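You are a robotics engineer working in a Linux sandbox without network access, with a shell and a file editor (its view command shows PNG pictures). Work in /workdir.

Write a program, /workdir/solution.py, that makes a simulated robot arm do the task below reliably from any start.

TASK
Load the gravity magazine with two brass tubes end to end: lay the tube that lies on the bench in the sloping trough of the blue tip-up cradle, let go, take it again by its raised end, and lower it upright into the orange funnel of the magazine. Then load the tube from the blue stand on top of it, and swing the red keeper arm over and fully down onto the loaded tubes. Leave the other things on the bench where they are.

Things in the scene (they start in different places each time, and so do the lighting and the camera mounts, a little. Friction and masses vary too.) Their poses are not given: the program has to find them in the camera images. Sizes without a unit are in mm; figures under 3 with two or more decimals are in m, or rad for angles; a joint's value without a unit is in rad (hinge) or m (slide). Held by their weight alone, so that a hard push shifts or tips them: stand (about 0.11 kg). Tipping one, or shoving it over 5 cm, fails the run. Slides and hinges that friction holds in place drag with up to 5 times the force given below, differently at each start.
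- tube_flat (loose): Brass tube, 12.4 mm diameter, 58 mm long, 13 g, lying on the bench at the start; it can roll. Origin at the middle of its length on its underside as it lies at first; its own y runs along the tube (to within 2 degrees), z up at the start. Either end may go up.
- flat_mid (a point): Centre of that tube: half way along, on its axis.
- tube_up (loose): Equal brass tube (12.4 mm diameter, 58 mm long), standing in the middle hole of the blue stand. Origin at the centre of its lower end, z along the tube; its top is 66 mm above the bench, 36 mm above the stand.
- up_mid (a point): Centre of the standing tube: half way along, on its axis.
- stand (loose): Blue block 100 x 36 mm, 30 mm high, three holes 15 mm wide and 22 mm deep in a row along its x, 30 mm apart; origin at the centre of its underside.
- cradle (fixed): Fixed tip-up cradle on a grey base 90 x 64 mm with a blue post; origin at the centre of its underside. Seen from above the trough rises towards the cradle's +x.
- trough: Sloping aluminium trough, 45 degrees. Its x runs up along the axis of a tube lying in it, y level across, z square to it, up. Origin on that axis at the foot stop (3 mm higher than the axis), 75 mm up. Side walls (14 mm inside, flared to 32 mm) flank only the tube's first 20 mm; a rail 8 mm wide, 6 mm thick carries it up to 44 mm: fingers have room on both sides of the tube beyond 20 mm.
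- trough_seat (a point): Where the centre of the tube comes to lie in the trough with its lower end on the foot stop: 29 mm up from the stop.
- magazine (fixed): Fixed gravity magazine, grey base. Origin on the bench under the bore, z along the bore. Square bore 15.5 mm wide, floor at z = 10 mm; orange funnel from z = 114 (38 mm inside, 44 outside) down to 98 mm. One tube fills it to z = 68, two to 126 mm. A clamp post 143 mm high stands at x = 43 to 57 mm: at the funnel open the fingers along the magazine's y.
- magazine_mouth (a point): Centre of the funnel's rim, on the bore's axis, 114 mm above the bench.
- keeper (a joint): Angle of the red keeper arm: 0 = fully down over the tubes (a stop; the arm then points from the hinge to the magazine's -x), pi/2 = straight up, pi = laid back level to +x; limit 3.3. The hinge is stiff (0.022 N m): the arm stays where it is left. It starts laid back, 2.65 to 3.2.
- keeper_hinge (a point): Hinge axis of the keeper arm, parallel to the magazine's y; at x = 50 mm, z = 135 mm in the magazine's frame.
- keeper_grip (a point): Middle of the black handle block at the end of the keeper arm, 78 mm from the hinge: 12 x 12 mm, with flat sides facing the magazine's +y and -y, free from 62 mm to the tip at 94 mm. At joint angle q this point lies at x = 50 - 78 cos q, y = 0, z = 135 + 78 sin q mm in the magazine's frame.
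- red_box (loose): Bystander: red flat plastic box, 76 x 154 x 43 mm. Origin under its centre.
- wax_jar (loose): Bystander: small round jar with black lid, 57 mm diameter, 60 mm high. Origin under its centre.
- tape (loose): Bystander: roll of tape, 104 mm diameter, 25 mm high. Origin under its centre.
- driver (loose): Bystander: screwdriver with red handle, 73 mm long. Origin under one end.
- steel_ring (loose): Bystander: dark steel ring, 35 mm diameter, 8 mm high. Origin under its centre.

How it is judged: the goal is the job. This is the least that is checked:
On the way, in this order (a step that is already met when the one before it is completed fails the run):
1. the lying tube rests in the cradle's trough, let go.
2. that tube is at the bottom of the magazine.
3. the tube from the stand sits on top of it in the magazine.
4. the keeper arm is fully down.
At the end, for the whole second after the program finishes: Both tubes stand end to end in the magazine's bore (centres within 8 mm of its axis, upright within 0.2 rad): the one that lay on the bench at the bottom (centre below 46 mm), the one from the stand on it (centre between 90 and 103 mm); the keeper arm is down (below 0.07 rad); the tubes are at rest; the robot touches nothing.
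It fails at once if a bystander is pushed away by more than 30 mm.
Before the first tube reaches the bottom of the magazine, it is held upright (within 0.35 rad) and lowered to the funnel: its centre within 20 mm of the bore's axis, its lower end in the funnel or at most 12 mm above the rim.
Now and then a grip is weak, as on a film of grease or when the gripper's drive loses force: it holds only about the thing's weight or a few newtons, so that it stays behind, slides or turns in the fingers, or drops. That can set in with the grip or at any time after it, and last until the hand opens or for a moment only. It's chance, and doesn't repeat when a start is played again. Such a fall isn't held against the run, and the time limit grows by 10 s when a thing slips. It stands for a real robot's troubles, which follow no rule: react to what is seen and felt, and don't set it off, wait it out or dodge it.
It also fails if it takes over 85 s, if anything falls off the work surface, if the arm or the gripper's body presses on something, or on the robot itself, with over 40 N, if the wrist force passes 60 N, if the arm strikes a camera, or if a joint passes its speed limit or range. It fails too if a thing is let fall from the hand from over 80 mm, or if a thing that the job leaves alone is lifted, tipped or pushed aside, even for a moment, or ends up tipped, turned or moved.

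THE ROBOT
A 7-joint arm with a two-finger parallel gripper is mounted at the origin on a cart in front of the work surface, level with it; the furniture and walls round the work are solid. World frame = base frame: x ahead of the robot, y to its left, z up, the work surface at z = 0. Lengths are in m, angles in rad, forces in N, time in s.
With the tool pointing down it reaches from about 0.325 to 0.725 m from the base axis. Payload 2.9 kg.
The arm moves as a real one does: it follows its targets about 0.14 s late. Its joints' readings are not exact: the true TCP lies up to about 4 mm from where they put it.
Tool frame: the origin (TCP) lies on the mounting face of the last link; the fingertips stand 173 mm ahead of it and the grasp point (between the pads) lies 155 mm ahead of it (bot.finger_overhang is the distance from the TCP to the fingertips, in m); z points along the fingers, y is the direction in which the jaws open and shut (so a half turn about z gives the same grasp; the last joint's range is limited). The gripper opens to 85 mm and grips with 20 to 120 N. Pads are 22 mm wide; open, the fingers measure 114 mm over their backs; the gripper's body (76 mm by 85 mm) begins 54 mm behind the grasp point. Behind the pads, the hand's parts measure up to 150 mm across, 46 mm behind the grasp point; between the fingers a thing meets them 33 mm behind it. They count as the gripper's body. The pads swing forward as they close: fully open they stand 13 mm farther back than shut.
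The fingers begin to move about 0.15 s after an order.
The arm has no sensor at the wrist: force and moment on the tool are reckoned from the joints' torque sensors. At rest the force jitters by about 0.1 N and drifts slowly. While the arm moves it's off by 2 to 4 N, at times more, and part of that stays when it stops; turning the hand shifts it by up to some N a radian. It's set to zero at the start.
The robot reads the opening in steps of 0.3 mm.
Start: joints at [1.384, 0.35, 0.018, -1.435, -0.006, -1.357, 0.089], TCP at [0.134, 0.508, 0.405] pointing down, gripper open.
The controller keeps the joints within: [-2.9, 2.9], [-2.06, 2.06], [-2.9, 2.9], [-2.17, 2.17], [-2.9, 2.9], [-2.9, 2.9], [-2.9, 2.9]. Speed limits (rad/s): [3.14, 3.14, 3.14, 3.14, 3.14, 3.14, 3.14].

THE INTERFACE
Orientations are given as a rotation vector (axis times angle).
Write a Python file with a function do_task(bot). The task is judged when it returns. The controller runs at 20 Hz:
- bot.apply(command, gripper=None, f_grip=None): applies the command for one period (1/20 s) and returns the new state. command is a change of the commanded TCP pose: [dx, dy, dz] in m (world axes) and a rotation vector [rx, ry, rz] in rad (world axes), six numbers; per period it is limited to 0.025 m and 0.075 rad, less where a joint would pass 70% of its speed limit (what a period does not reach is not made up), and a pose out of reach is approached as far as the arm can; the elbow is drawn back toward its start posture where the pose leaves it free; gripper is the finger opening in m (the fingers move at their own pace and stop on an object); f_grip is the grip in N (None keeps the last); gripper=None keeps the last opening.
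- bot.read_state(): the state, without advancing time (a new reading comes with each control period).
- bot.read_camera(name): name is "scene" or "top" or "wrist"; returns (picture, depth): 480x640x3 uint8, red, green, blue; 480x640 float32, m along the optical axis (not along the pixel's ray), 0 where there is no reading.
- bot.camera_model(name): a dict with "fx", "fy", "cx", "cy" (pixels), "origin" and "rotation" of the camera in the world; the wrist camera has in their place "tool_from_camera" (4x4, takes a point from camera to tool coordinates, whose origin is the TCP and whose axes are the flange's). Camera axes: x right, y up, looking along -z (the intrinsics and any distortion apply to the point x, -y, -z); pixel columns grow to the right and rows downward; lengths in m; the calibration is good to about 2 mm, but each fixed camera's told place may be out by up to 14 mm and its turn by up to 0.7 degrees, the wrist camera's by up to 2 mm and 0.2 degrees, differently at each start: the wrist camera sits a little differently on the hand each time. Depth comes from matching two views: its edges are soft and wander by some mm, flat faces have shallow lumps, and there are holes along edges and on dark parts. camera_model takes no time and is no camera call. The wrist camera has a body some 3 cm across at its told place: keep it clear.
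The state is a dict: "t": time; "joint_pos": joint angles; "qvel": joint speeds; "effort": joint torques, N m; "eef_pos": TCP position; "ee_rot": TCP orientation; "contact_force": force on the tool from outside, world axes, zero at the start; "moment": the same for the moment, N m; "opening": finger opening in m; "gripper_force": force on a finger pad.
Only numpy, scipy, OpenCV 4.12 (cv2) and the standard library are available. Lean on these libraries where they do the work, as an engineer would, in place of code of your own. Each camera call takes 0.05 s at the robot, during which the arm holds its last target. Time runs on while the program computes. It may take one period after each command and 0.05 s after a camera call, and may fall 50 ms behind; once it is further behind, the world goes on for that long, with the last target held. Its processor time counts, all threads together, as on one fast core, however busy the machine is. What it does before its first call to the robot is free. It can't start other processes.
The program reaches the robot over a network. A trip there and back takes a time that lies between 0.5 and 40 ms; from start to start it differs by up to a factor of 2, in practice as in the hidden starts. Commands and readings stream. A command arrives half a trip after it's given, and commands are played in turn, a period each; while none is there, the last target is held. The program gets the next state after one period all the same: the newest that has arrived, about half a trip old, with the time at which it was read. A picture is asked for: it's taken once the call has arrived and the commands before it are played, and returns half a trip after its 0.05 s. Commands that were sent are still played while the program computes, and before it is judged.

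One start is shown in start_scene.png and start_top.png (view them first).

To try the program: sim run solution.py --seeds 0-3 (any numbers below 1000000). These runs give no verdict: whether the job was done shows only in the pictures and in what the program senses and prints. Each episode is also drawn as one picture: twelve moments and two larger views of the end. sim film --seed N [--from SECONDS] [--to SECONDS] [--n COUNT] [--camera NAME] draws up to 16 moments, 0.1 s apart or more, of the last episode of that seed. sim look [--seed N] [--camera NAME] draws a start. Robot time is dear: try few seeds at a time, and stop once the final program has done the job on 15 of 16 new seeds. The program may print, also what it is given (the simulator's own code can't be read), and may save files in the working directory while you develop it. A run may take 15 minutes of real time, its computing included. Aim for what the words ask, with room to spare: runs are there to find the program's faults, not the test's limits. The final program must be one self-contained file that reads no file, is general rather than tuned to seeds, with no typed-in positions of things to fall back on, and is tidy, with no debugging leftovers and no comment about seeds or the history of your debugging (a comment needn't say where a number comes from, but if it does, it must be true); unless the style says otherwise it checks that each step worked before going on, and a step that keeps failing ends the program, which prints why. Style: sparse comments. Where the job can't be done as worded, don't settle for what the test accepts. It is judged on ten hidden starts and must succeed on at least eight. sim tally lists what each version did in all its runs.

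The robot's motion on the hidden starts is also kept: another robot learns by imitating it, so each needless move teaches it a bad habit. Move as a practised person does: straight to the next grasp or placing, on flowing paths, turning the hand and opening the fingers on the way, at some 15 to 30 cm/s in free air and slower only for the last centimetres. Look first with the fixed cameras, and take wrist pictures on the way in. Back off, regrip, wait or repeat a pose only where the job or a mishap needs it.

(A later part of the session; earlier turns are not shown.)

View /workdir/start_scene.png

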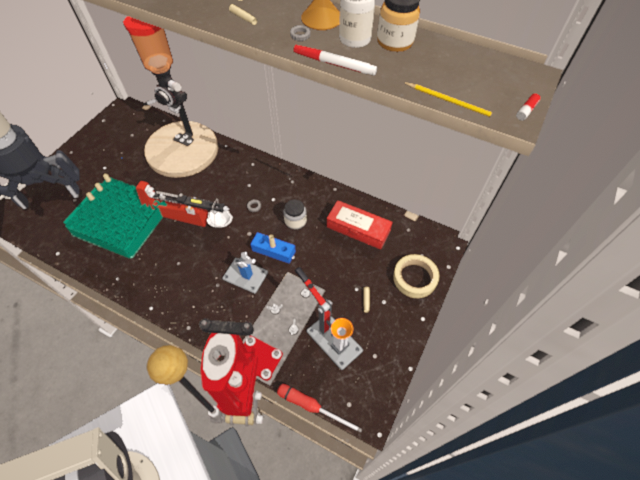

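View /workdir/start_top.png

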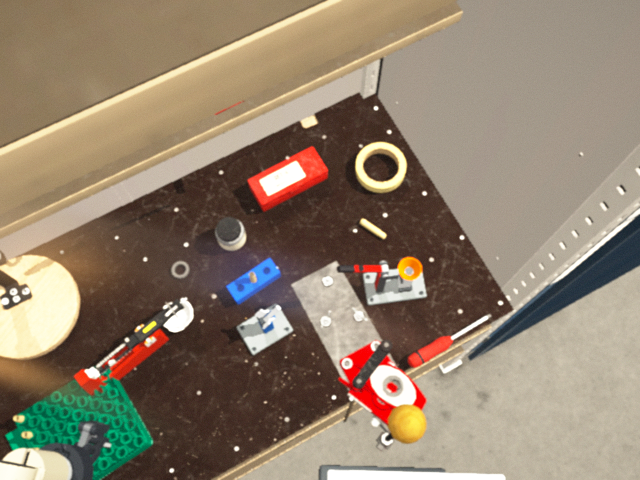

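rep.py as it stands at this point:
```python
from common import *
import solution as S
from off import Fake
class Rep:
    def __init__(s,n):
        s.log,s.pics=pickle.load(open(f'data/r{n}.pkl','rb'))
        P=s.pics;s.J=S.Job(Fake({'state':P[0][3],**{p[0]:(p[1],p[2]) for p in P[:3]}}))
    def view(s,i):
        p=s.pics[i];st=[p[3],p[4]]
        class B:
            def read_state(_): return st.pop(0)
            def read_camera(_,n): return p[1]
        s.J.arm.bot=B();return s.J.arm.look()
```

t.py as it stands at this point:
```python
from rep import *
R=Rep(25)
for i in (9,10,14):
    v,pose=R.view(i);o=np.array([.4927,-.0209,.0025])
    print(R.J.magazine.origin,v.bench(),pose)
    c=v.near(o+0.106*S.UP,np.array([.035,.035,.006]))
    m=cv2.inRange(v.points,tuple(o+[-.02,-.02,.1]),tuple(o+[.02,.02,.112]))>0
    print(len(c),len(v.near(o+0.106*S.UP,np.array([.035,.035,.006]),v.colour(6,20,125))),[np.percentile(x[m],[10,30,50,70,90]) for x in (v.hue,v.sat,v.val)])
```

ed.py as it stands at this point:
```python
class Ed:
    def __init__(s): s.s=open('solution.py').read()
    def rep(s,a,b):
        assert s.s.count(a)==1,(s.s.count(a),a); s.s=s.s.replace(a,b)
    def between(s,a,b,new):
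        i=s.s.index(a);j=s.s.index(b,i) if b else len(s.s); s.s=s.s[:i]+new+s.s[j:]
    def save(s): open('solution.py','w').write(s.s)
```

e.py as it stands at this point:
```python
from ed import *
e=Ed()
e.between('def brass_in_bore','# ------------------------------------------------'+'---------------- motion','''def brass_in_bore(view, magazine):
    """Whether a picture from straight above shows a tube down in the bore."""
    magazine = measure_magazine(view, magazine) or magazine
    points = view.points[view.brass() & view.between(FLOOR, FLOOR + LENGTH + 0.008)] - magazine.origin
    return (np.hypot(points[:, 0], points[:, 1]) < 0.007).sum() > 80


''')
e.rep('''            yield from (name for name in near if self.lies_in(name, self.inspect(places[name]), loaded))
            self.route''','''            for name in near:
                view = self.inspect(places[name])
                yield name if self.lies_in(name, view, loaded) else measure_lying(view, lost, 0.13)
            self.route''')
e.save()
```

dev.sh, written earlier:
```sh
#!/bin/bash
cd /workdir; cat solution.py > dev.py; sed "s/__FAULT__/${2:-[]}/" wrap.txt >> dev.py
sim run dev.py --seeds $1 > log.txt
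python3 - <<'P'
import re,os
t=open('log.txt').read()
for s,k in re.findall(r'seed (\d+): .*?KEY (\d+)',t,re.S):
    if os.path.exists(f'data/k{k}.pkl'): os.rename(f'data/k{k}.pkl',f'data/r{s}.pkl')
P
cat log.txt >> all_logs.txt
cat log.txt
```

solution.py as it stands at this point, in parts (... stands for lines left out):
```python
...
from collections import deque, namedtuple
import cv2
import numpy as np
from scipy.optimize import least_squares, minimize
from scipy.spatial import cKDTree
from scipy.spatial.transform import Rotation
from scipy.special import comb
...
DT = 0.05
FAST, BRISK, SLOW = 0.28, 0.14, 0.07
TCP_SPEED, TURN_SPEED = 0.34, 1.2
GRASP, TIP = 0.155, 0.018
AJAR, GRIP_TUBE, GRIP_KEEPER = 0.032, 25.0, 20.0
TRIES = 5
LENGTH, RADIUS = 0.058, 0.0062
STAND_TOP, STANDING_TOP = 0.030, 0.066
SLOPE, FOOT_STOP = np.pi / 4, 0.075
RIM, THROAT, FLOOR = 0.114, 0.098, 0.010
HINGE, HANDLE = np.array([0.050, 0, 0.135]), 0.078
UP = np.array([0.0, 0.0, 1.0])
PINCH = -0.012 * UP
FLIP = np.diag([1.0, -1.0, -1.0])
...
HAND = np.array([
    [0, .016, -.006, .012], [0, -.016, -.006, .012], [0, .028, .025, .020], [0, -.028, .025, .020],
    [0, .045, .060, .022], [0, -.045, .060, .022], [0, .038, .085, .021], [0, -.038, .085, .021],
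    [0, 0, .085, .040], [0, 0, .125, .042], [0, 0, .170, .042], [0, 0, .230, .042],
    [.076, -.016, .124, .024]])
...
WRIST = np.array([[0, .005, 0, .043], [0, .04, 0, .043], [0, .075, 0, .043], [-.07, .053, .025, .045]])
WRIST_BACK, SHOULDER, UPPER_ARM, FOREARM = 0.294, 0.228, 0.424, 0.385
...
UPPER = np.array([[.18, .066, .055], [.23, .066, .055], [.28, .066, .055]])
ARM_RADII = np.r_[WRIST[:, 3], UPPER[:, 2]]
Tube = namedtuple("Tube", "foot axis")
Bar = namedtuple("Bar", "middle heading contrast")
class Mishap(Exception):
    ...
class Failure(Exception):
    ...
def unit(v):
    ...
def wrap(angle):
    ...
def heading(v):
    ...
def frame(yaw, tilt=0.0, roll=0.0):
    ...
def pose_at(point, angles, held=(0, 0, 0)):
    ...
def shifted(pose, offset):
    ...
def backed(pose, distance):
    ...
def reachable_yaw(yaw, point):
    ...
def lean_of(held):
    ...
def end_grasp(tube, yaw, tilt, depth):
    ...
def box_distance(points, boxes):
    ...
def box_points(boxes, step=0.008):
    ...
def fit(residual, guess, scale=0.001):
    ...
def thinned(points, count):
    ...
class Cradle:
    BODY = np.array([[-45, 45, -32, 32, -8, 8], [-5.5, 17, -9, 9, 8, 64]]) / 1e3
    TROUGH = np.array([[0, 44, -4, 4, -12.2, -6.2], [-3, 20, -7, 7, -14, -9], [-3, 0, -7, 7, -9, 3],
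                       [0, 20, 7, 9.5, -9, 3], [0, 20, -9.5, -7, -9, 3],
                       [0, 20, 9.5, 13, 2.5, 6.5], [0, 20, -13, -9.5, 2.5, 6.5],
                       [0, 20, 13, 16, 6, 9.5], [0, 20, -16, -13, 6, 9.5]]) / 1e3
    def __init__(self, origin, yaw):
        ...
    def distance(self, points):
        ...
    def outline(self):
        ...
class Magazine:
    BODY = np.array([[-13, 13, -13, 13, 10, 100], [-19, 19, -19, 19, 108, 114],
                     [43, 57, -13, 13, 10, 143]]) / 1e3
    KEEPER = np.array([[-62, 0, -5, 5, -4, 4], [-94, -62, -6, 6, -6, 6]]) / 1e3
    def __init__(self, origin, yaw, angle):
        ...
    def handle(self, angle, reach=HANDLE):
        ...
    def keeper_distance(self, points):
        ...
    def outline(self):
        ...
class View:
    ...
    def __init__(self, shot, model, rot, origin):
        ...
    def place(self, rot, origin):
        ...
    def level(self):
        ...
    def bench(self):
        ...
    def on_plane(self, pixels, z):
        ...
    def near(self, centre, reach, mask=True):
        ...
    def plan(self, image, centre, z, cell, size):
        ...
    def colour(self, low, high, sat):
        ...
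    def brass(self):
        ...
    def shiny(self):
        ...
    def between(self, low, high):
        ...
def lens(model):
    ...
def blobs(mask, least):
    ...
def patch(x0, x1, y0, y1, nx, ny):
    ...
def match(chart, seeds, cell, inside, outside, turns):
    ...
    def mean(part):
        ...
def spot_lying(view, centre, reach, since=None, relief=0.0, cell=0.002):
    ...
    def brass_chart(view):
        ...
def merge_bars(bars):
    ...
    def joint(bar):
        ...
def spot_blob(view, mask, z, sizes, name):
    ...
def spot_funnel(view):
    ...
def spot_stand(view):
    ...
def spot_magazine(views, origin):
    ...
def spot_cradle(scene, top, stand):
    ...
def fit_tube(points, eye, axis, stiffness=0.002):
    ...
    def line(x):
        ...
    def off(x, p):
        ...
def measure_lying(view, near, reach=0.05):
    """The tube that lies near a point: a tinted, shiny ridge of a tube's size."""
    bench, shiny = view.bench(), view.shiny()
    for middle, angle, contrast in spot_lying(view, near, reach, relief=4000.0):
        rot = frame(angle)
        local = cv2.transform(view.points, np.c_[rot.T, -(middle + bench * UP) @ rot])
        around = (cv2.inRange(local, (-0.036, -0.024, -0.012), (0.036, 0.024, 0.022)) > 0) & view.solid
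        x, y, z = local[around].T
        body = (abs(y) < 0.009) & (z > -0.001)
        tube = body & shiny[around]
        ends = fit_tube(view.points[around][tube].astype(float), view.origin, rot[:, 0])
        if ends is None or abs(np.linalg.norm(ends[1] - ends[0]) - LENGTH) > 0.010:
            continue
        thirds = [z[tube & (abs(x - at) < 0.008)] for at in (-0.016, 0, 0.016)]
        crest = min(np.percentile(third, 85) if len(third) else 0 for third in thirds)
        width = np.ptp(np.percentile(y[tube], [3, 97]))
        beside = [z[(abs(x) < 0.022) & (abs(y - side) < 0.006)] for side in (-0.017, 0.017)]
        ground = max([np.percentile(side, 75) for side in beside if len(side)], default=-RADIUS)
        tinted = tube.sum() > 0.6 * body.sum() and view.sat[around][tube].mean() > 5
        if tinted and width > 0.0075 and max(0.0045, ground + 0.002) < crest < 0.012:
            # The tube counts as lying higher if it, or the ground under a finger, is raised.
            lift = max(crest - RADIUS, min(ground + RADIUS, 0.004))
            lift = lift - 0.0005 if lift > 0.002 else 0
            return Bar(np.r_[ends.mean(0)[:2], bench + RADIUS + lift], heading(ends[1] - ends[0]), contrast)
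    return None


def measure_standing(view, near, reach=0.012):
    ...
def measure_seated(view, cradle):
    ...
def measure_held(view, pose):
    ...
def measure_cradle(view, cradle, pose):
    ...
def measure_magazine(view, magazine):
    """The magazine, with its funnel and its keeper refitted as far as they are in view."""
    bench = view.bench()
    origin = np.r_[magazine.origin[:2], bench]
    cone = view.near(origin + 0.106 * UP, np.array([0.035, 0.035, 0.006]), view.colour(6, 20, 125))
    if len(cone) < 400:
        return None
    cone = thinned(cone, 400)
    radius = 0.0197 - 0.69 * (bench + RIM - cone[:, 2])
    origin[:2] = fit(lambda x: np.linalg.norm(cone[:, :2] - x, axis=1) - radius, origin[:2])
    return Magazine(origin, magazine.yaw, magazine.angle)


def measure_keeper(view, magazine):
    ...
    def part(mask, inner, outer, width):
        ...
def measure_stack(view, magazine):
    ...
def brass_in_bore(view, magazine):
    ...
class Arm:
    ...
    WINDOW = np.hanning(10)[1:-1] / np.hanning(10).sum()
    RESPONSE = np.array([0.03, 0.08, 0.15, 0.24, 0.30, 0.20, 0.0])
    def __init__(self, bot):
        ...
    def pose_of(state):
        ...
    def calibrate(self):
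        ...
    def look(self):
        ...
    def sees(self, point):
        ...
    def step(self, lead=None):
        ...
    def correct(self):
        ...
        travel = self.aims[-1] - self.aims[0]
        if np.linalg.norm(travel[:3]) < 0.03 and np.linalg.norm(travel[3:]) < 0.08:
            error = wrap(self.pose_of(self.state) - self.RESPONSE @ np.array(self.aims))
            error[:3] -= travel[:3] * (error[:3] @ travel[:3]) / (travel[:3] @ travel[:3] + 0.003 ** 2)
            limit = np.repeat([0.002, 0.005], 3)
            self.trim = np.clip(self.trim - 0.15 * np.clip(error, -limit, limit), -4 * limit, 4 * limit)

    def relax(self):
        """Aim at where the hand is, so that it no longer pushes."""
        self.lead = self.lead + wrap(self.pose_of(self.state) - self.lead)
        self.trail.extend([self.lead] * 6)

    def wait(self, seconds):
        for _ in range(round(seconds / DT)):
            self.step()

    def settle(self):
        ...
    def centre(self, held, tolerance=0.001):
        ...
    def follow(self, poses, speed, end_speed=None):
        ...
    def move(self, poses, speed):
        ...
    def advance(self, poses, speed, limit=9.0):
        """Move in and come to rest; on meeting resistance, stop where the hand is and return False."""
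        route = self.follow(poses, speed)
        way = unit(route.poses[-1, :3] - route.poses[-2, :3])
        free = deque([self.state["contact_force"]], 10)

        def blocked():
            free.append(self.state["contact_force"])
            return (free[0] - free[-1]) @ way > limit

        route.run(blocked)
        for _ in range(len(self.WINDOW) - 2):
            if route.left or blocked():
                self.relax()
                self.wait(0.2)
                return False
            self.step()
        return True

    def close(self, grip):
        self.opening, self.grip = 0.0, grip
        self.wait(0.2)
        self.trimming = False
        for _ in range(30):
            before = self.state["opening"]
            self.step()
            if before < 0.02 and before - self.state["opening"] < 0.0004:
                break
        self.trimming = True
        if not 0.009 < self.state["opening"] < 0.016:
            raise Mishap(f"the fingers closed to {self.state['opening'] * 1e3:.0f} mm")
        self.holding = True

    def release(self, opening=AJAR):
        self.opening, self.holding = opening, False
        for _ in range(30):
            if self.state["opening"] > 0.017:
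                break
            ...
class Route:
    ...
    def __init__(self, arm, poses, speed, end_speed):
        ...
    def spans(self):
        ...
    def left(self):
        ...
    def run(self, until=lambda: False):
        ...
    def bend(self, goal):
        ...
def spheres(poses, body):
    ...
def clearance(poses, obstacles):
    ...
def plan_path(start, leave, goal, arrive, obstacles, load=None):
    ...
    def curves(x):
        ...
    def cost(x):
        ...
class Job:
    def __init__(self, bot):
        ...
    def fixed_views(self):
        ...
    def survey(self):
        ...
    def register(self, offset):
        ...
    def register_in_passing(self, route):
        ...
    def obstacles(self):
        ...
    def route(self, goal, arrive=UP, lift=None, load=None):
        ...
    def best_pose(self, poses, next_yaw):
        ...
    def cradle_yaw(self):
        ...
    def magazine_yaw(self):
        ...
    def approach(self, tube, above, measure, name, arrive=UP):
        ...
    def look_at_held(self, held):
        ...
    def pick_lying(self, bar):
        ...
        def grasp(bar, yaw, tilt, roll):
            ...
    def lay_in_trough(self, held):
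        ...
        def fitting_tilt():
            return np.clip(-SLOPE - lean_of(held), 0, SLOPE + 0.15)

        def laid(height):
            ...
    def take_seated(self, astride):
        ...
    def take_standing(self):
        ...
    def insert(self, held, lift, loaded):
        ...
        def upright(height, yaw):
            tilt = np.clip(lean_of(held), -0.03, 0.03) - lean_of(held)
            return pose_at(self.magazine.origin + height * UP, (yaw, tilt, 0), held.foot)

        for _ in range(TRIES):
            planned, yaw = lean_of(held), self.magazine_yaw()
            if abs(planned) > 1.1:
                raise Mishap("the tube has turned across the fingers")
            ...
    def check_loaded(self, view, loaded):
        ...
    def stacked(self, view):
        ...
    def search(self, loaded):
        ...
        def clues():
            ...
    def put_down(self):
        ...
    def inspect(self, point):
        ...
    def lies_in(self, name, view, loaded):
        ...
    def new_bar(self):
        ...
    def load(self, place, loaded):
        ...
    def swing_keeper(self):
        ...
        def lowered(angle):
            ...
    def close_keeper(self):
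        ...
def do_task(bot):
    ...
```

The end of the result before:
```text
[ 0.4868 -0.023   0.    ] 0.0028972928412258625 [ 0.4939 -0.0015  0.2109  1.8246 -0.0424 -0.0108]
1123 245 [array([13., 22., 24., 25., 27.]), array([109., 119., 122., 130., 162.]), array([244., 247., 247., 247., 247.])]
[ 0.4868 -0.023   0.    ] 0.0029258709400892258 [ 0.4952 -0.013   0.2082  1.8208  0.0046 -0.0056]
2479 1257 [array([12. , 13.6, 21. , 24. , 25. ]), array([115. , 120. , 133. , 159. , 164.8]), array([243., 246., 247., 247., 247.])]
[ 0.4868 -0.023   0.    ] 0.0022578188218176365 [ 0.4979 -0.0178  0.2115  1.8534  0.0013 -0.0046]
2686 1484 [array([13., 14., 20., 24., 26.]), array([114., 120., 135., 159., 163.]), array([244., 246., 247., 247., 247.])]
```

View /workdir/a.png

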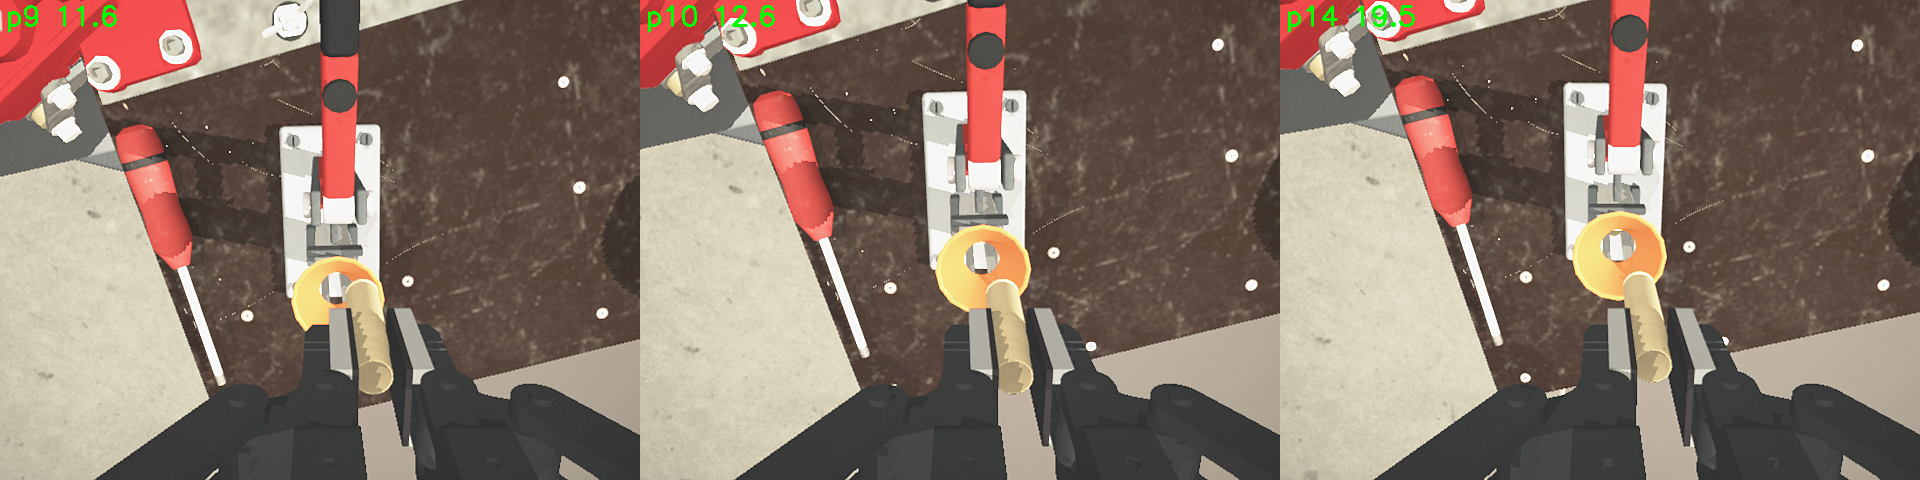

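```bash
cd /workdir && cat > t.py <<'E'
from rep import *
np.set_printoptions(precision=1,suppress=True)
def mm(view,magazine,mask):
    bench=view.bench();origin=np.r_[magazine.origin[:2],bench]
    cone=view.near(origin+0.106*S.UP,np.array([.035,.035,.006]),mask);n=len(cone)
    if n<50: return n,np.zeros(2)
    cone=S.thinned(cone,400);radius=0.0197-0.69*(bench+S.RIM-cone[:,2])
    return n,S.fit(lambda x:np.linalg.norm(cone[:,:2]-x,axis=1)-radius,origin[:2])*1e3
for n in list(range(10,20))+[22,23,24,25]:
    R=Rep(n)
    for i,p in enumerate(R.pics):
        if p[0]!='wrist' or i<3 or p[4]['opening']>0.014: continue
        v,pose=R.view(i)
        if np.linalg.norm((pose[:3]-R.J.magazine.origin)[:2])>0.04 or pose[2]<0.19: continue
        a=mm(v,R.J.magazine,v.colour(6,20,125));b=mm(v,R.J.magazine,v.colour(6,30,100))
        print(n,i,a,b,b[1]-a[1])
E
python3 t.py
```

```text
10 11 (889, array([528.3, -11.3])) (1352, array([528.2, -11.3])) [-0.1 -0. ]
10 15 (1857, array([528.6, -11.5])) (2375, array([528.7, -11.6])) [ 0.1 -0.1]
11 8 (1126, array([506.9,  19.8])) (1126, array([506.9,  19.8])) [0. 0.]
11 12 (2735, array([507.4,  19.8])) (3149, array([507.5,  19.6])) [ 0.1 -0.1]
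12 8 (1420, array([497.2,  21.2])) (1747, array([497.2,  21.2])) [-0.   0.1]
12 12 (1466, array([497.3,  21.4])) (2824, array([497.4,  21.4])) [ 0.1 -0.1]
13 11 (1992, array([507.6, -15.6])) (2358, array([507.5, -15.6])) [-0.  0.]
13 15 (1703, array([507.4, -15.4])) (2907, array([507.4, -15.5])) [-0.  -0.1]
14 8 (1472, array([523.3,  -5.1])) (1472, array([523.3,  -5.1])) [0. 0.]
14 12 (2913, array([522.7,  -5.6])) (2949, array([522.8,  -5.7])) [ 0.1 -0.1]
15 8 (1314, array([517.3,  15.3])) (1474, array([517.2,  15.5])) [-0.   0.1]
15 12 (2507, array([517.,  15.])) (2594, array([517. ,  14.9])) [ 0.  -0.1]
16 8 (1396, array([511.8,  -2.3])) (1410, array([511.8,  -2.2])) [0.  0.1]
16 12 (2703, array([511.5,  -2.2])) (2708, array([511.4,  -2.2])) [-0.  0.]
17 8 (1213, array([524. , -13.9])) (1270, array([524. , -13.9])) [0. 0.]
17 12 (2372, array([524.2, -13.9])) (2598, array([524.1, -13.9])) [-0. -0.]
18 8 (1413, array([503.7,  10.9])) (1413, array([503.7,  10.9])) [0. 0.]
18 12 (2531, array([504.2,  10.8])) (2531, array([504.2,  10.8])) [0. 0.]
22 9 (1483, array([501.8, -11.6])) (1483, array([501.8, -11.6])) [0. 0.]
22 19 (1661, array([502.1, -11.7])) (1663, array([502. , -11.7])) [-0.  0.]
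23 12 (1176, array([517.4,   8. ])) (1552, array([517.2,   7.8])) [-0.1 -0.2]
23 19 (1372, array([517.6,   7.6])) (2272, array([517.6,   7.5])) [ 0.  -0.2]
23 22 (886, array([517.2,   7.6])) (1074, array([517.2,   7.7])) [-0.   0.1]
24 12 (628, array([500.9,  -2.7])) (1364, array([500.8,  -2.7])) [-0.1  0. ]
24 19 (1659, array([500.9,  -2.6])) (2579, array([500.9,  -2.7])) [ 0.  -0.1]
24 22 (315, array([500.3,  -3. ])) (1080, array([500.3,  -2.8])) [-0.   0.3]
25 9 (263, array([492.8, -21.2])) (1168, array([492.8, -21.2])) [-0.1  0. ]
25 10 (1288, array([492.7, -20.9])) (2565, array([492.6, -21. ])) [-0.1 -0.1]
25 14 (1457, array([492.5, -20.8])) (2616, array([492.5, -21. ])) [-0.  -0.2]
25 17 (422, array([492.7, -21.5])) (1197, array([492.7, -21.1])) [0.  0.3]
```

```bash
cd /workdir && sed -i 's/view.colour(6, 20, 125))/view.colour(6, 30, 100))/' solution.py && grep -n "colour(6, 30" solution.py; ./dev.sh 26 "[('lay_in_trough',1,0.5,0.01238,12)]" | cut -c1-150 | head -40; python3 - <<'E'
import pickle
log,p=pickle.load(open('/workdir/data/r26.pkl','rb'))
for c,g,st in log:
    if g and 0.012<g<0.013: print(round(st['t'],2),g,round(st['opening']*1e3,1),round(float(st['gripper_force']),1))
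E
```

```text
473:    cone = view.near(origin + 0.106 * UP, np.array([0.035, 0.035, 0.006]), view.colour(6, 30, 100))
seed 26: stopped at 9.47 s: the force at the wrist passed 60 N (9.47 s, 0.17 s of it while the program computed)
  peaks (forces smoothed over 0.04 s; joint_speed as a share of its limit): {'wrist_N': 61.16, 'joint_speed': 0.57}
  printed:
     0.26 pick_lying [595.3 114.3   6.2] 150.0 c133
       2.12 p3 standing: Tube [494.1 298.3  10. ] [  0.   0. 100.]
       2.98 p4 lying: [605.3 105.6   8.3] 150.9 c64
       3.25 p5 lying: [604.2 105.9   8.3] 152.6 c131
       3.25- 4.00 advance True err [-0.9  0.   2.9] dF [ 0.6  0.3 -0.4] trim [-2.  -0.7 -0.4] open 32.1
       4.00- 4.40 close None err [-0.3 -0.6  0.2] dF [-0.1  0.1 -0.1] trim [-1.6 -0.7 -0.5] open 11.1
     4.40 lay_in_trough
      ** injected fault
       5.76 p6 held: None
       5.76 MISHAP the tube is not in the fingers
    Tube 1: the tube is not in the fingers.
     5.76 search
       6.06- 6.36 release None err [-0.5  0.3  1. ] dF [0.4 1.  0.8] trim [-0.3 -0.3 -0.8] open 19.6
       7.02 p7 lying: None
     7.13 pick_lying [473.7 244.8   6.2] 142.5 c98
       8.17 p10 lying: [464.6 244.4   8.7] 138.9 c54
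       8.43 p11 lying: [462.4 246.5   8.7] 139.0 c66
       8.43- 9.18 advance True err [-0.1  1.   3.3] dF [-3.5  0.2 11.7] trim [-0.6 -1.6 -1.2] open 32.1
seed 26 drawn, picture: /workdir/pics/film_64_26.png
1 run
Traceback (most recent call last):
  File "<stdin>", line 2, in <module>
FileNotFoundError: [Errno 2] No such file or directory: '/workdir/data/r26.pkl'
```

```bash
cd /workdir && sim film --seed 26 --from 4.8 --to 9.5 --n 12 --camera wrist; sim film --seed 26 --from 7.5 --to 9.5 --n 6
```

```text
picture: /workdir/pics/part_6_26.png
picture: /workdir/pics/part_7_26.png
```

View /workdir/pics/part_6_26.png

View /workdir/pics/part_7_26.png

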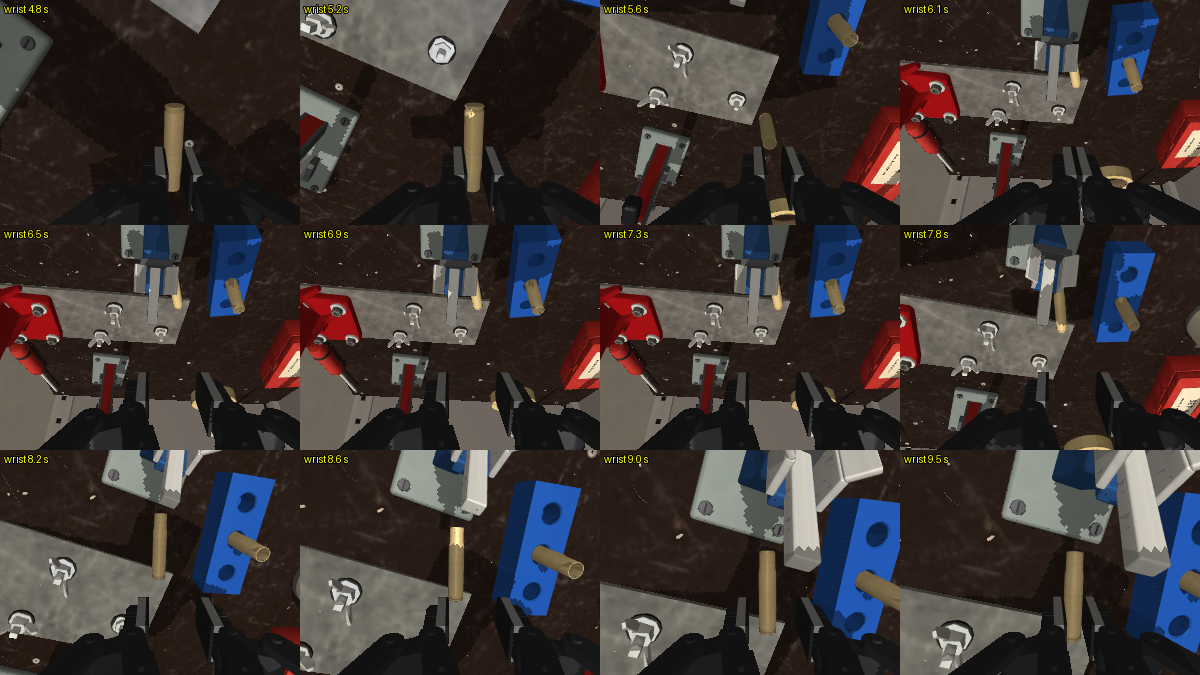

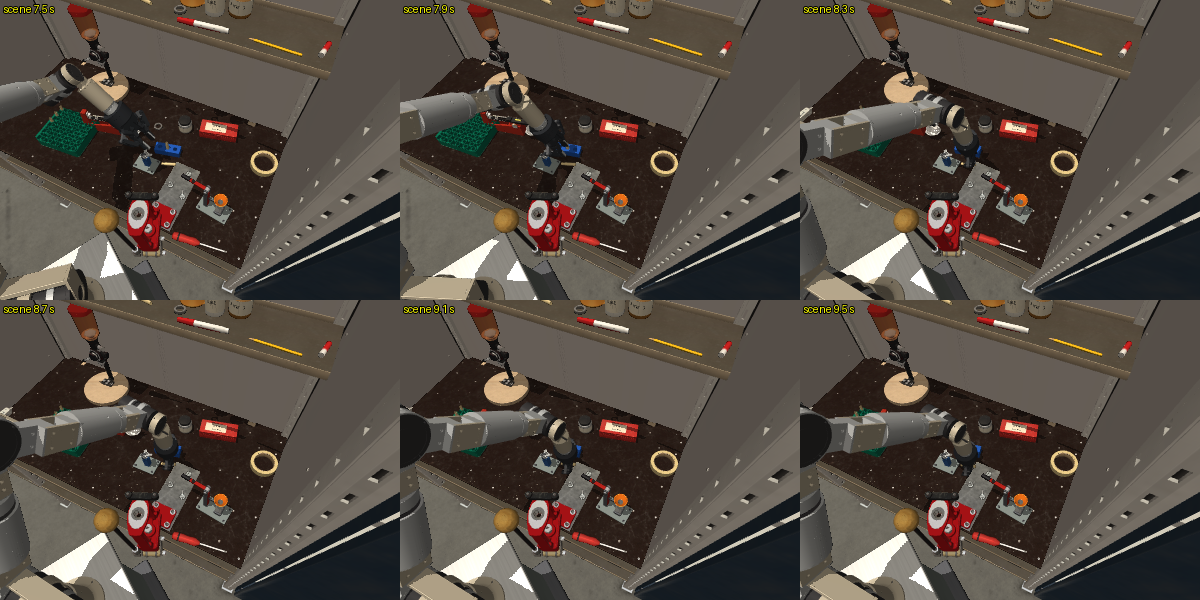

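```bash
cd /workdir && cat > lift.py <<'E'
from rep import *
for n in list(range(0,26)):
    try: R=Rep(n)
    except Exception as e: continue
    out=[]
    for i,p in enumerate(R.pics):
        if p[0]!='wrist' or i<3 or p[4]['opening']<0.02: continue
        v,pose=R.view(i)
        if pose[2]>0.09: continue
        b=S.measure_lying(v,pose[:3]*[1,1,0])
        if b: out.append((i,round((b.middle[2]-v.bench()-S.RADIUS)*1e3,1)))
    print(n,[(i,float(x)) for i,x in out])
E
python3 lift.py > l0.txt; cat > e.py <<'E'
from ed import *
e=Ed()
e.rep('''        beside = [z[(abs(x) < 0.022) & (abs(y - side) < 0.006)] for side in (-0.017, 0.017)]
        ground = max([np.percentile(side, 75) for side in beside if len(side)], default=-RADIUS)
        tinted = tube.sum() > 0.6 * body.sum() and view.sat[around][tube].mean() > 5
        if tinted and width > 0.0075 and max(0.0045, ground + 0.002) < crest < 0.012:
''','''        beside = [z[(abs(x) < 0.024) & (abs(y - side) < 0.006)] for side in (-0.017, 0.017)]
        ground, step = np.max([np.percentile(side, [75, 92]) for side in beside if len(side)] + [[-RADIUS] * 2], 0)
        tinted = tube.sum() > 0.6 * body.sum() and view.sat[around][tube].mean() > 5
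        if tinted and width > 0.0075 and max(0.0045, ground + 0.002) < crest < 0.012:
''')
e.rep("min(ground + RADIUS, 0.004))","min(step + RADIUS, 0.004))")
e.rep('''        route.run(blocked)
        for _ in range(len(self.WINDOW) - 2):
            if route.left or blocked():
                self.relax()
                self.wait(0.2)
                return False
            self.step()
        return True

    def close(self, grip):
        self.opening, self.grip = 0.0, grip
        self.wait(0.2)
        self.trimming = False
        for _ in range(30):
            before = self.state["opening"]
            self.step()
            if before < 0.02 and before - self.state["opening"] < 0.0004:
                break
        self.trimming = True
''','''        route.run(blocked)
        for remaining in reversed(range(len(self.WINDOW) - 1)):
            if route.left or blocked():
                self.relax()
                self.wait(0.2)
                return False
            if remaining:
                self.step()
        return True

    def close(self, grip, limit=9.0):
        """Close on something, giving way if the fingertips press on what lies under it."""
        self.opening, self.grip = 0.0, grip
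        free = self.state["contact_force"]
        for count in range(34):
            before, self.trimming = self.state["opening"], count < 4
            self.step()
            if (self.state["contact_force"] - free) @ frame(*self.lead[3:])[:, 2] > limit:
                self.relax(0.002)
            if count >= 4 and before < 0.02 and before - self.state["opening"] < 0.0004:
                break
        self.trimming = True
''')
e.rep('''    def relax(self):
        """Aim at where the hand is, so that it no longer pushes."""
        self.lead = self.lead + wrap(self.pose_of(self.state) - self.lead)
''','''    def relax(self, back=0.0):
        """Aim at where the hand is, or just behind, so that it no longer pushes."""
        self.lead = backed(self.lead + wrap(self.pose_of(self.state) - self.lead), back)
''')
e.save()
E
python3 e.py; python3 lift.py > l1.txt; paste l0.txt l1.txt | column -t -s$'\t'; grep " close None" all_logs.txt | sed 's/.*dF \[\(.*\)\] trim.*/\1/' | awk '{print $3}' | sort -n | tail -12
```

```text
6.7
7.7
7.7
7.8
10.1
10.2
10.2
10.7
11.
11.9
14.9
15.
bash: column: command not found
```

```bash
cd /workdir && paste l0.txt l1.txt; grep -n -B3 -E " close None.*dF \[.* (1[0-9]|[7-9])\.[0-9]? *\] trim" all_logs.txt | cut -c1-130 | tail -60
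```

```text
0 [(4, 0.0)]	0 [(4, 0.0)]
1 []	1 []
2 [(4, 0.0)]	2 [(4, 0.0)]
3 []	3 []
4 [(4, 0.0)]	4 [(4, 0.0)]
5 [(3, 0.0), (4, 0.0)]	5 [(3, 0.0), (4, 0.0)]
6 [(4, 0.0)]	6 [(4, 0.0)]
7 [(3, 0.0), (4, 0.0)]	7 [(3, 0.0), (4, 0.0)]
8 [(4, 0.0)]	8 [(4, 0.0)]
9 [(4, 0.0)]	9 [(4, 0.0)]
10 [(3, 0.0), (4, 0.0), (7, 0.0)]	10 [(3, 0.0), (4, 0.0), (7, 0.0)]
11 [(4, 0.0)]	11 [(4, 0.0)]
12 [(4, 0.0)]	12 [(4, 0.0)]
13 [(4, 0.0)]	13 [(4, 0.0)]
14 [(4, 0.0)]	14 [(4, 0.0)]
15 [(4, 0.0)]	15 [(4, 0.0)]
16 [(3, 0.0), (4, 0.0)]	16 [(3, 0.0), (4, 0.0)]
17 [(3, 0.0), (4, 0.0)]	17 [(3, 0.0), (4, 0.0)]
18 [(4, 0.0)]	18 [(4, 0.0)]
19 [(5, 0.0)]	19 [(5, 0.0)]
21 [(5, 0.0), (15, 0.0)]	21 [(5, 0.0), (15, 0.0)]
22 [(5, 0.0), (15, 0.0)]	22 [(5, 0.0), (15, 0.0)]
23 [(5, 0.0), (8, 0.0)]	23 [(5, 0.0), (8, 0.0)]
24 [(4, 0.0), (5, 0.0), (8, 3.5)]	24 [(4, 0.0), (5, 0.0), (8, 3.5)]
25 [(4, 0.0), (5, 0.0)]	25 [(4, 0.0), (5, 0.0)]
111-       2.47 p3 lying: [583.3  81.9   9.3] 57.6 c92
112-       2.97 p4 lying: None
113-       2.97- 3.72 advance True err [0.5 0.1 2.4] dF [ 2.3  0.6 -1.1] trim [-2.6  0.6 -1.3] open 32.1
114:       3.72- 4.12 close None err [ 0.3 -1.2 -0.6] dF [-1.3  0.5 11. ] trim [-2.4  0.8 -1.2] open 10.5
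--
167-       2.53 p3 lying: None
168-       3.04 p4 lying: [625.1  96.8   9.3] 45.4 c100
169-       3.04- 3.79 advance True err [2.5 0.8 2.9] dF [1.  0.6 1.8] trim [-2.2  0.9 -1.4] open 32.1
170:       3.79- 4.19 close None err [ 1.1 -2.8 -0.5] dF [-0.1  0.3 14.9] trim [-2.7  0.8 -1.3] open 10.8
--
200-       2.42 p3 lying: [591.   94.7   9.3] 61.3 c128
201-       2.93 p4 lying: None
202-       2.93- 3.68 advance True err [1.2 0.4 3.1] dF [-0.5 -0.2  0.1] trim [-2.6  0.8 -1.1] open 32.1
203:       3.68- 4.08 close None err [ 0.3 -1.2 -0.6] dF [-0.7  1.1 10.1] trim [-2.6  0.8 -1.1] open 10.5
--
261-       2.67 p3 lying: [626.5  95.1   8.5] 45.0 c109
262-       3.02 p4 lying: [626.   97.8   9.4] 45.0 c100
263-       3.02- 3.83 advance True err [0.4 1.2 3.5] dF [ 0.4 -0.2  2.5] trim [-2.3  0.9 -0.8] open 32.1
264:       3.83- 4.22 close None err [-0.8 -0.4 -1.1] dF [0.1 0.9 7.7] trim [-2.   0.2 -0.8] open 10.5
--
406-       2.61 p3 lying: [610.1  97.4   9.1] 49.9 c76
407-       2.97 p4 lying: None
408-       2.97- 3.77 advance True err [ 0.3 -0.8  3.5] dF [-0.9 -2.7  0.2] trim [-2.6  1.6 -1. ] open 32.1
409:       3.77- 4.17 close None err [-0.9  0.3 -1.1] dF [-0.3  0.   7.7] trim [-2.3  1.7 -0.9] open 10.5
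--
558-       2.91 p3 lying: [625.7 104.    9.7] 164.6 c87
559-       3.17 p4 lying: [625.8 103.4   9.8] 165.0 c99
560-       3.17- 3.92 advance True err [-0.2 -0.6  2.8] dF [-0.7 -0.9  0.3] trim [-1.6  0.8 -1. ] open 32.1
561:       3.92- 4.32 close None err [-1.  -0.1 -1.9] dF [-0.4 -1.  10.2] trim [-1.1  1.2 -0.8] open 10.8
--
652-       2.91 p3 lying: [625.7 104.    9.7] 164.6 c87
653-       3.17 p4 lying: [625.8 103.4   9.8] 165.0 c99
654-       3.17- 3.92 advance True err [-0.2 -0.6  2.8] dF [-0.7 -0.9  0.3] trim [-1.6  0.8 -1. ] open 32.1
655:       3.92- 4.32 close None err [-1.  -0.1 -1.9] dF [-0.4 -1.  10.2] trim [-1.1  1.2 -0.8] open 10.8
--
838-       2.84 p3 lying: [600.  110.3   8.7] 46.1 c96
839-       3.11 p4 lying: [600.7 110.2   8.1] 46.2 c120
840-       3.11- 3.86 advance True err [0.3 0.3 2.6] dF [ 0.2  0.2 -1.4] trim [-2.7  0.9 -1.6] open 32.1
841:       3.86- 4.26 close None err [ 0.8 -2.4 -0.4] dF [-1.1  0.2 15. ] trim [-2.3  1.  -1.4] open 11.1
--
886-       2.83 p3 lying: [576.4  83.2   8.9] 161.4 c79
887-       3.08 p4 lying: [576.3  83.    8.9] 161.2 c110
888-       3.08- 3.83 advance True err [-0.5 -0.9  2.8] dF [ 1.3 -0.9 -0.3] trim [-1.6  0.5 -0.7] open 32.1
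889:       3.83- 4.17 close None err [-0.3  1.3 -1.3] dF [-1.5 -1.8 10.7] trim [-0.9  1.1 -0.5] open 11.1
--
1048-       3.02 p3 lying: [610.2  68.1   9.1] 60.6 c86
1049-       3.23 p4 lying: [610.5  68.1   8.4] 58.9 c78
1050-       3.23- 3.98 advance True err [-0.3 -0.3  2.6] dF [ 0.4 -0.4  1.2] trim [-2.8  0.8 -1.4] open 32.1
1051:       3.98- 4.38 close None err [ 0.  -1.1 -0.6] dF [-0.7 -0.1  7.8] trim [-2.3  1.  -1.3] open 11.1
--
1201-       2.80 p3 lying: [576.4  83.2   8.6] 161.1 c81
1202-       3.05 p4 lying: [576.4  82.9   8.6] 161.0 c107
1203-       3.05- 3.80 advance True err [-0.6 -0.6  2.5] dF [ 2.  -1.3 -0.6] trim [-1.6  0.7 -1. ] open 32.1
1204:       3.80- 4.15 close None err [ 0.2  2.  -1. ] dF [-1.4 -1.6 11.9] trim [-0.9  1.2 -0.7] open 11.1
```

```bash
cd /workdir && sed -i 's/def close(self, grip, limit=9.0)/def close(self, grip, limit=12.0)/' solution.py; ./dev.sh 26 "[('lay_in_trough',1,0.5,0.01238,12),('lay_in_trough',2,0.5,0.01227,14)]" | cut -c1-150 | head -70; python3 - <<'E'
import pickle
log,p=pickle.load(open('/workdir/data/r26.pkl','rb'))
for c,g,st in log:
    if g and 0.012<g<0.013: print(round(st['t'],2),g,round(st['opening']*1e3,1),round(float(st['gripper_force']),1))
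E
```

```text
seed 26: ran (32.22 s, 0.27 s of it while the program computed)
  peaks (forces smoothed over 0.04 s; joint_speed as a share of its limit): {'wrist_N': 29.24, 'joint_speed': 0.57}
  printed:
     0.26 pick_lying [595.3 114.3   6.2] 150.0 c133
       2.12 p3 standing: Tube [494.1 298.3  10. ] [  0.   0. 100.]
       2.98 p4 lying: [605.3 105.6   8.3] 150.9 c64
       3.25 p5 lying: [604.2 105.9   8.3] 152.6 c131
       3.25- 4.00 advance True err [-0.9  0.   2.9] dF [ 0.6  0.3 -0.4] trim [-2.  -0.7 -0.4] open 32.1
       4.00- 4.40 close None err [-0.3 -0.6  0.2] dF [-0.1  0.1 -0.1] trim [-1.6 -0.7 -0.5] open 11.1
     4.40 lay_in_trough
      ** injected fault
       5.76 p6 held: None
       5.76 MISHAP the tube is not in the fingers
    Tube 1: the tube is not in the fingers.
     5.76 search
       6.06- 6.36 release None err [-0.5  0.3  1. ] dF [0.4 1.  0.8] trim [-0.3 -0.3 -0.8] open 19.6
       7.02 p7 lying: None
     7.13 pick_lying [473.7 244.8   6.2] 142.5 c98
       8.17 p10 lying: [464.6 244.4   8.7] 138.9 c54
       8.43 p11 lying: [462.4 246.5  11.5] 139.0 c66
       8.43- 9.12 advance True err [-0.6  1.1  2.8] dF [ 0.4  0.2 -0.1] trim [-0.6 -1.5 -1.2] open 32.1
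       9.12- 9.53 close None err [ 0.2  0.4 -1.8] dF [-2.6 -1.2 10.6] trim [-0.4 -1.8 -1.3] open 11.1
     9.53 lay_in_trough
      ** injected fault
      10.44 p12 held: Tube [ 41.5   0.  -18.7] [-99.3   0.   11.4]
      10.44 p12 cradle: Cr [393.7 299.7   4.1] -58.2
      10.81 p13 held: Tube [ 41.6   0.  -18.8] [-99.3  -0.   11.4]
      10.81 p13 cradle: Cr [393.4 299.7   2.6] -58.3
      10.81-11.56 advance True err [-0.4  0.2  1.5] dF [ 2.1 -2.9  1.1] trim [-2.   0.5 -1.6] open 11.1
      11.56-11.81 release None err [ 0.6 -1.4 -1.8] dF [-1.  -0.7 -0. ] trim [-2.6  1.5 -1.3] open 23.0
    11.81 take_seated
      12.77 p14 seated: Tube [393.4 298.3  77.7] [ 37.2 -60.1  70.7]
      13.67-14.07 close None err [-0.5  2.   0.6] dF [-0.5 -2.2 -0.3] trim [-1.9  2.5  0.1] open 11.1
    14.07 insert
      15.97 p15 held: Tube [ -3.2  -0.  -54.4] [  1.2   0.  100. ]
      15.97 p15 magazine: Mag [508.2 -10.7   2. ] 113.8 q=3.142
      16.57-17.23 advance True err [-0.2 -1.3  3.5] dF [-0.5 -1.8  0. ] trim [-1.6  1.   0. ] open 10.8
      17.23-17.48 release None err [0.2 0.  0.8] dF [ 0.2  0.1 -0.5] trim [-1.7  1.3 -0.3] open 23.0
      17.79 p16 keeper: Mag [508.2 -10.7   2. ] 114.3 q=3.067
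      17.79 p16 stack: None
    17.79 take_standing
      19.26 p17 standing: Tube [491.6 303.9  10.1] [  0.   0. 100.]
      19.52 p18 standing: Tube [491.4 301.1  10.5] [  0.   0. 100.]
      19.52-20.32 advance True err [-0.7 -1.4  2.7] dF [ 1.6  1.5 -0. ] trim [-2.8 -0.1 -1. ] open 32.1
      20.32-20.72 close None err [-1.  -0.4 -0.6] dF [-0.1 -0.1  1.6] trim [-2.3  0.3 -1. ] open 11.1
    20.72 insert
      22.68 p19 held: Tube [ -1.4  -0.  -58.4] [  0.5   0.  100. ]
      22.68 p19 magazine: Mag [508.1 -10.7   2. ] 114.3 q=3.067
      23.23-23.93 advance True err [-0.2 -0.6  2.8] dF [ 0.7  0.8 -0.4] trim [-1.6 -0.5 -0.8] open 11.1
      23.93-24.18 release None err [ 0.1 -0.6 -0.1] dF [0.4 0.1 0.4] trim [-1.6  0.  -0.7] open 23.0
      24.48 p20 keeper: Mag [508.1 -10.7   2. ] 114.1 q=3.070
      24.48 p20 stack: 0.12503055902197957
    24.48 close_keeper
    24.48 swing_keeper
      25.35 p21 keeper: Mag [508.1 -10.7   2. ] 113.8 q=3.069
      25.35-26.15 advance True err [-0.1 -1.7  1.9] dF [0.1 0.1 1.6] trim [-2.1  0.1 -1.1] open 32.1
      26.15-26.55 close None err [ 0.3  0.3 -0.4] dF [ 0.9 -0.6 -0.7] trim [-2.   0.6 -1. ] open 11.4
      28.06 p22 keeper: Mag [508.1 -10.7   2. ] 113.8 q=1.108
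      28.67 p23 keeper: Mag [508.1 -10.7   2. ] 113.8 q=0.460
      28.67-29.77 advance False err [ 0.1  0.  -0.4] dF [-5.5 -2.  11.8] trim [-2.   0.6 -1. ] open 11.4
      29.87-30.12 release None err [-2.7  0.5 -2.3] dF [ -2.1   0.2 -18.5] trim [-2.   0.6 -1. ] open 23.6
      30.88 p24 keeper: Mag [508.1 -10.7   2. ] 113.8 q=0.023
    Both tubes are loaded and the keeper is down.
    KEY 92471
seed 26 drawn, picture: /workdir/pics/film_65_26.png
1 run
4.95 0.01238 11.1 26.7
5.0 0.01238 11.1 26.7
5.05 0.01238 11.1 26.7
5.1 0.01238 12.2 1.1
5.15 0.01238 12.5 0.1
5.2 0.01238 12.5 0.1
5.25 0.01238 12.5 0.1
5.3 0.01238 12.5 0.1
5.35 0.01238 12.5 0.1
5.4 0.01238 12.5 0.1
5.45 0.01238 12.5 0.1
5.5 0.01238 12.5 0.1
10.07 0.01227 11.1 26.1
10.12 0.01227 11.1 26.1
10.18 0.01227 11.1 26.1
10.22 0.01227 12.2 2.5
10.28 0.01227 12.2 1.5
10.32 0.01227 12.2 1.5
10.38 0.01227 12.2 1.5
10.49 0.01227 12.2 1.5
10.54 0.01227 12.2 1.5
10.59 0.01227 12.2 1.5
10.64 0.01227 12.2 1.5
10.69 0.01227 12.2 1.5
10.74 0.01227 12.2 1.5
10.86 0.01227 12.2 1.5
```

```bash
cd /workdir && sed -i 's/return np.clip(-SLOPE - lean_of(held), 0, SLOPE + 0.15)/return np.clip(-SLOPE - lean_of(held), -SLOPE, SLOPE + 0.15)/' solution.py && python3 - <<'E'
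s=open('solution.py').read()
s=s.replace("lean_of(held), -SLOPE, SLOPE + 0.15)","lean_of(held), -SLOPE if _N[0]<2 else 0, SLOPE + 0.15)")
s=s.replace('''            if abs(planned) > 1.1:
''','''            _N[0]+=1
            if _N[0]<3:
                arm.move(shifted(arm.lead,lift),BRISK); arm.move(np.r_[arm.lead[:3]+[0.02,-0.05,0.05],arm.lead[3],0,0],FAST)
                raise Mishap("test")
            if abs(planned) > 1.1:
''')
s+="\n_N=[0]\n"+open('wrap.txt').read().replace('__FAULT__',"[('lay_in_trough',3,0.6,0.01227,36)]")
open('dev.py','w').write(s)
E
sim run dev.py --seeds 27 | tee -a all_logs.txt | cut -c1-150 | head -80
```

```text
seed 27: ran (40.73 s, 0.24 s of it while the program computed)
  peaks (forces smoothed over 0.04 s; joint_speed as a share of its limit): {'wrist_N': 14.62, 'joint_speed': 0.48}
  printed:
     0.26 pick_lying [607.8 123.    6.2] 120.0 c144
       2.17 p3 standing: Tube [506.6 312.4  11.1] [  0.   0. 100.]
       2.98 p4 lying: [603.7 114.7   9.8] 119.4 c134
       3.19 p5 lying: [603.9 114.3   9.1] 119.8 c143
       3.19- 3.94 advance True err [-0.8 -0.4  3.2] dF [-1.3 -0.4  1. ] trim [-2.4 -0.2 -0.6] open 32.1
       3.94- 4.34 close None err [-0.3 -0.2  0.2] dF [-0.1 -0.1  1.4] trim [-2.   0.  -0.6] open 11.1
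     4.34 lay_in_trough
       5.61 p6 held: Tube [ 38.6  -0.  -20.2] [-99.1   0.   13.2]
       5.61 p6 cradle: Cr [397.7 277.    5.1] -72.6
       6.02 p7 held: Tube [ 38.9   0.  -20.1] [-99.2  -0.   13. ]
       6.02 p7 cradle: Cr [397.8 277.8   3.4] -72.5
       6.02- 6.77 advance True err [ 0.4 -0.1  1.2] dF [-1.8 -0.9  1.1] trim [-1.  -0.2 -1. ] open 10.8
       6.77- 7.02 release None err [ 0.2 -0.5 -0.6] dF [0.  0.3 0.1] trim [-1.8  0.6 -1.2] open 23.0
     7.02 take_seated
       7.92 p8 seated: Tube [397.  277.7  77.4] [ 21.2 -67.5  70.7]
       8.88- 9.28 close None err [-2.2  1.8 -0.3] dF [ 0.7 -2.   2.8] trim [-2.7  3.  -0. ] open 11.1
     9.28 insert
      10.18 MISHAP test
    Tube 1: test.
    10.18 search
    10.47 put_down
      10.53 p9 held: Tube [ -2.9  -0.  -54.3] [  1.   0. 100.]
    10.53 lay_in_trough
      11.25 p10 held: Tube [ -2.8  -0.  -54.5] [  0.8   0.  100. ]
      11.25 p10 cradle: Cr [397.4 279.    3. ] -72.4
      11.71 p11 held: Tube [ -2.8  -0.  -54.3] [  0.8   0.  100. ]
      11.71 p11 cradle: None
      11.71-12.46 advance True err [-0.3  1.2  0.2] dF [-1.7 -0.7 -0.2] trim [-2.2  1.2 -2.1] open 11.1
      12.46-12.71 release None err [-0.3  1.3 -1. ] dF [ 0.4 -0.3 -0.5] trim [-2.   0.5 -1.3] open 23.3
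      12.71-12.71 release None err [-0.3  1.3 -1. ] dF [0. 0. 0.] trim [-2.   0.5 -1.3] open 23.3
      13.62 p12 seated: Tube [396.3 277.3  74.8] [ 21.4 -67.4  70.7]
    13.62 take_seated
      13.93 p13 seated: Tube [397.3 277.8  74.8] [ 21.4 -67.4  70.7]
      14.19 p14 seated: Tube [397.2 277.   74.8] [ 21.4 -67.4  70.7]
      14.19-15.04 advance True err [-1.8  1.4  1.8] dF [-0.2 -1.4  0.4] trim [-2.5  1.7 -1.3] open 32.1
      15.04-15.44 close None err [-1.2  3.8 -0.9] dF [-1.7  0.8 -0.2] trim [-1.3  0.5 -2. ] open 11.4
    15.44 insert
      16.34 MISHAP test
    Tube 1: test.
    16.34 search
    16.64 put_down
      16.71 p15 held: Tube [ -1.2  -0.  -51.5] [  0.9   0.  100. ]
    16.71 lay_in_trough
      17.27 p16 held: Tube [ -0.9  -0.  -51.1] [  0.3   0.  100. ]
      17.32 p16 cradle: Cr [398.4 277.8   3.3] -72.3
      ** injected fault
      17.73 p17 held: Tube [ -1.1  -0.  -51.3] [  0.8   0.  100. ]
      17.73 p17 cradle: Cr [398.6 277.3   3. ] -72.3
      17.73-18.88 advance True err [-0.9  1.8  0.6] dF [ 1.4 -0.4  1.6] trim [-1.8 -0.2 -0.9] open 12.2
      18.88-19.38 release None err [-0.3 -1.  -0.7] dF [-0.2 -0.6 -0.2] trim [-1.8  1.1 -0.3] open 17.0
      19.38-19.38 release None err [-0.3 -1.  -0.7] dF [0. 0. 0.] trim [-1.8  1.1 -0.3] open 17.0
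      20.28 p18 seated: Tube [397.1 277.8  76.8] [ 21.6 -67.3  70.7]
    20.28 take_seated
      21.25 p19 seated: Tube [397.1 277.3  75.5] [ 21.6 -67.3  70.7]
      21.57 p20 seated: Tube [396.9 278.   74.4] [ 21.6 -67.3  70.7]
      21.57-22.42 advance True err [ 0.  -1.9  2.5] dF [ 0.1 -2.1  1. ] trim [-1.7  0.2 -0.6] open 32.1
      22.42-22.82 close None err [-1.4  3.4  0.3] dF [-1.9  3.7  0.2] trim [-1.1 -0.5 -0.9] open 11.4
    22.82 insert
      24.68 p21 held: Tube [ -2.2  -0.  -51.6] [  0.2   0.  100. ]
      24.68 p21 magazine: Mag [515.2  -6.8   3.6] 115.3 q=3.142
      25.27-25.88 advance True err [-0.4  0.3  2.6] dF [ 0.  -2.6 -0.9] trim [-1.8  0.7 -1.1] open 12.2
      25.88-26.12 release None err [-0.   0.4 -0.4] dF [-0.4 -0.3  0.1] trim [-1.7  0.5 -0.9] open 24.1
      26.43 p22 keeper: Mag [515.2  -6.8   3.6] 117.1 q=3.181
      26.43 p22 stack: None
    26.43 take_standing
      27.94 p23 standing: Tube [505.6 312.7  11.5] [  0.   0. 100.]
      28.16 p24 standing: Tube [505.5 313.5  11. ] [  0.   0. 100.]
      28.16-28.96 advance True err [-0.9 -1.1  3. ] dF [-0.3  0.9 -0. ] trim [-2.7 -0.1 -1. ] open 32.1
      28.96-29.36 close None err [-1.  -0.5 -0.6] dF [ 0.1 -0.4  2.3] trim [-2.1  0.2 -0.9] open 11.1
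    29.36 insert
      31.32 p25 held: Tube [ -1.1  -0.  -58.2] [  0.1   0.  100. ]
      31.32 p25 magazine: Mag [514.7  -8.    3. ] 117.1 q=3.181
      31.93-32.62 advance True err [-0.1  0.1  2.8] dF [-0.  -0.2 -0.1] trim [-1.6 -0.  -0.6] open 11.1
      32.62-32.88 release None err [ 0.2 -0.2  0. ] dF [ 0.4  0.5 -0.2] trim [-1.6  0.1 -0.6] open 23.0
      33.18 p26 keeper: Mag [514.7  -8.    3. ] 116.5 q=3.160
      33.18 p26 stack: 0.124371790420264
    33.18 close_keeper
```

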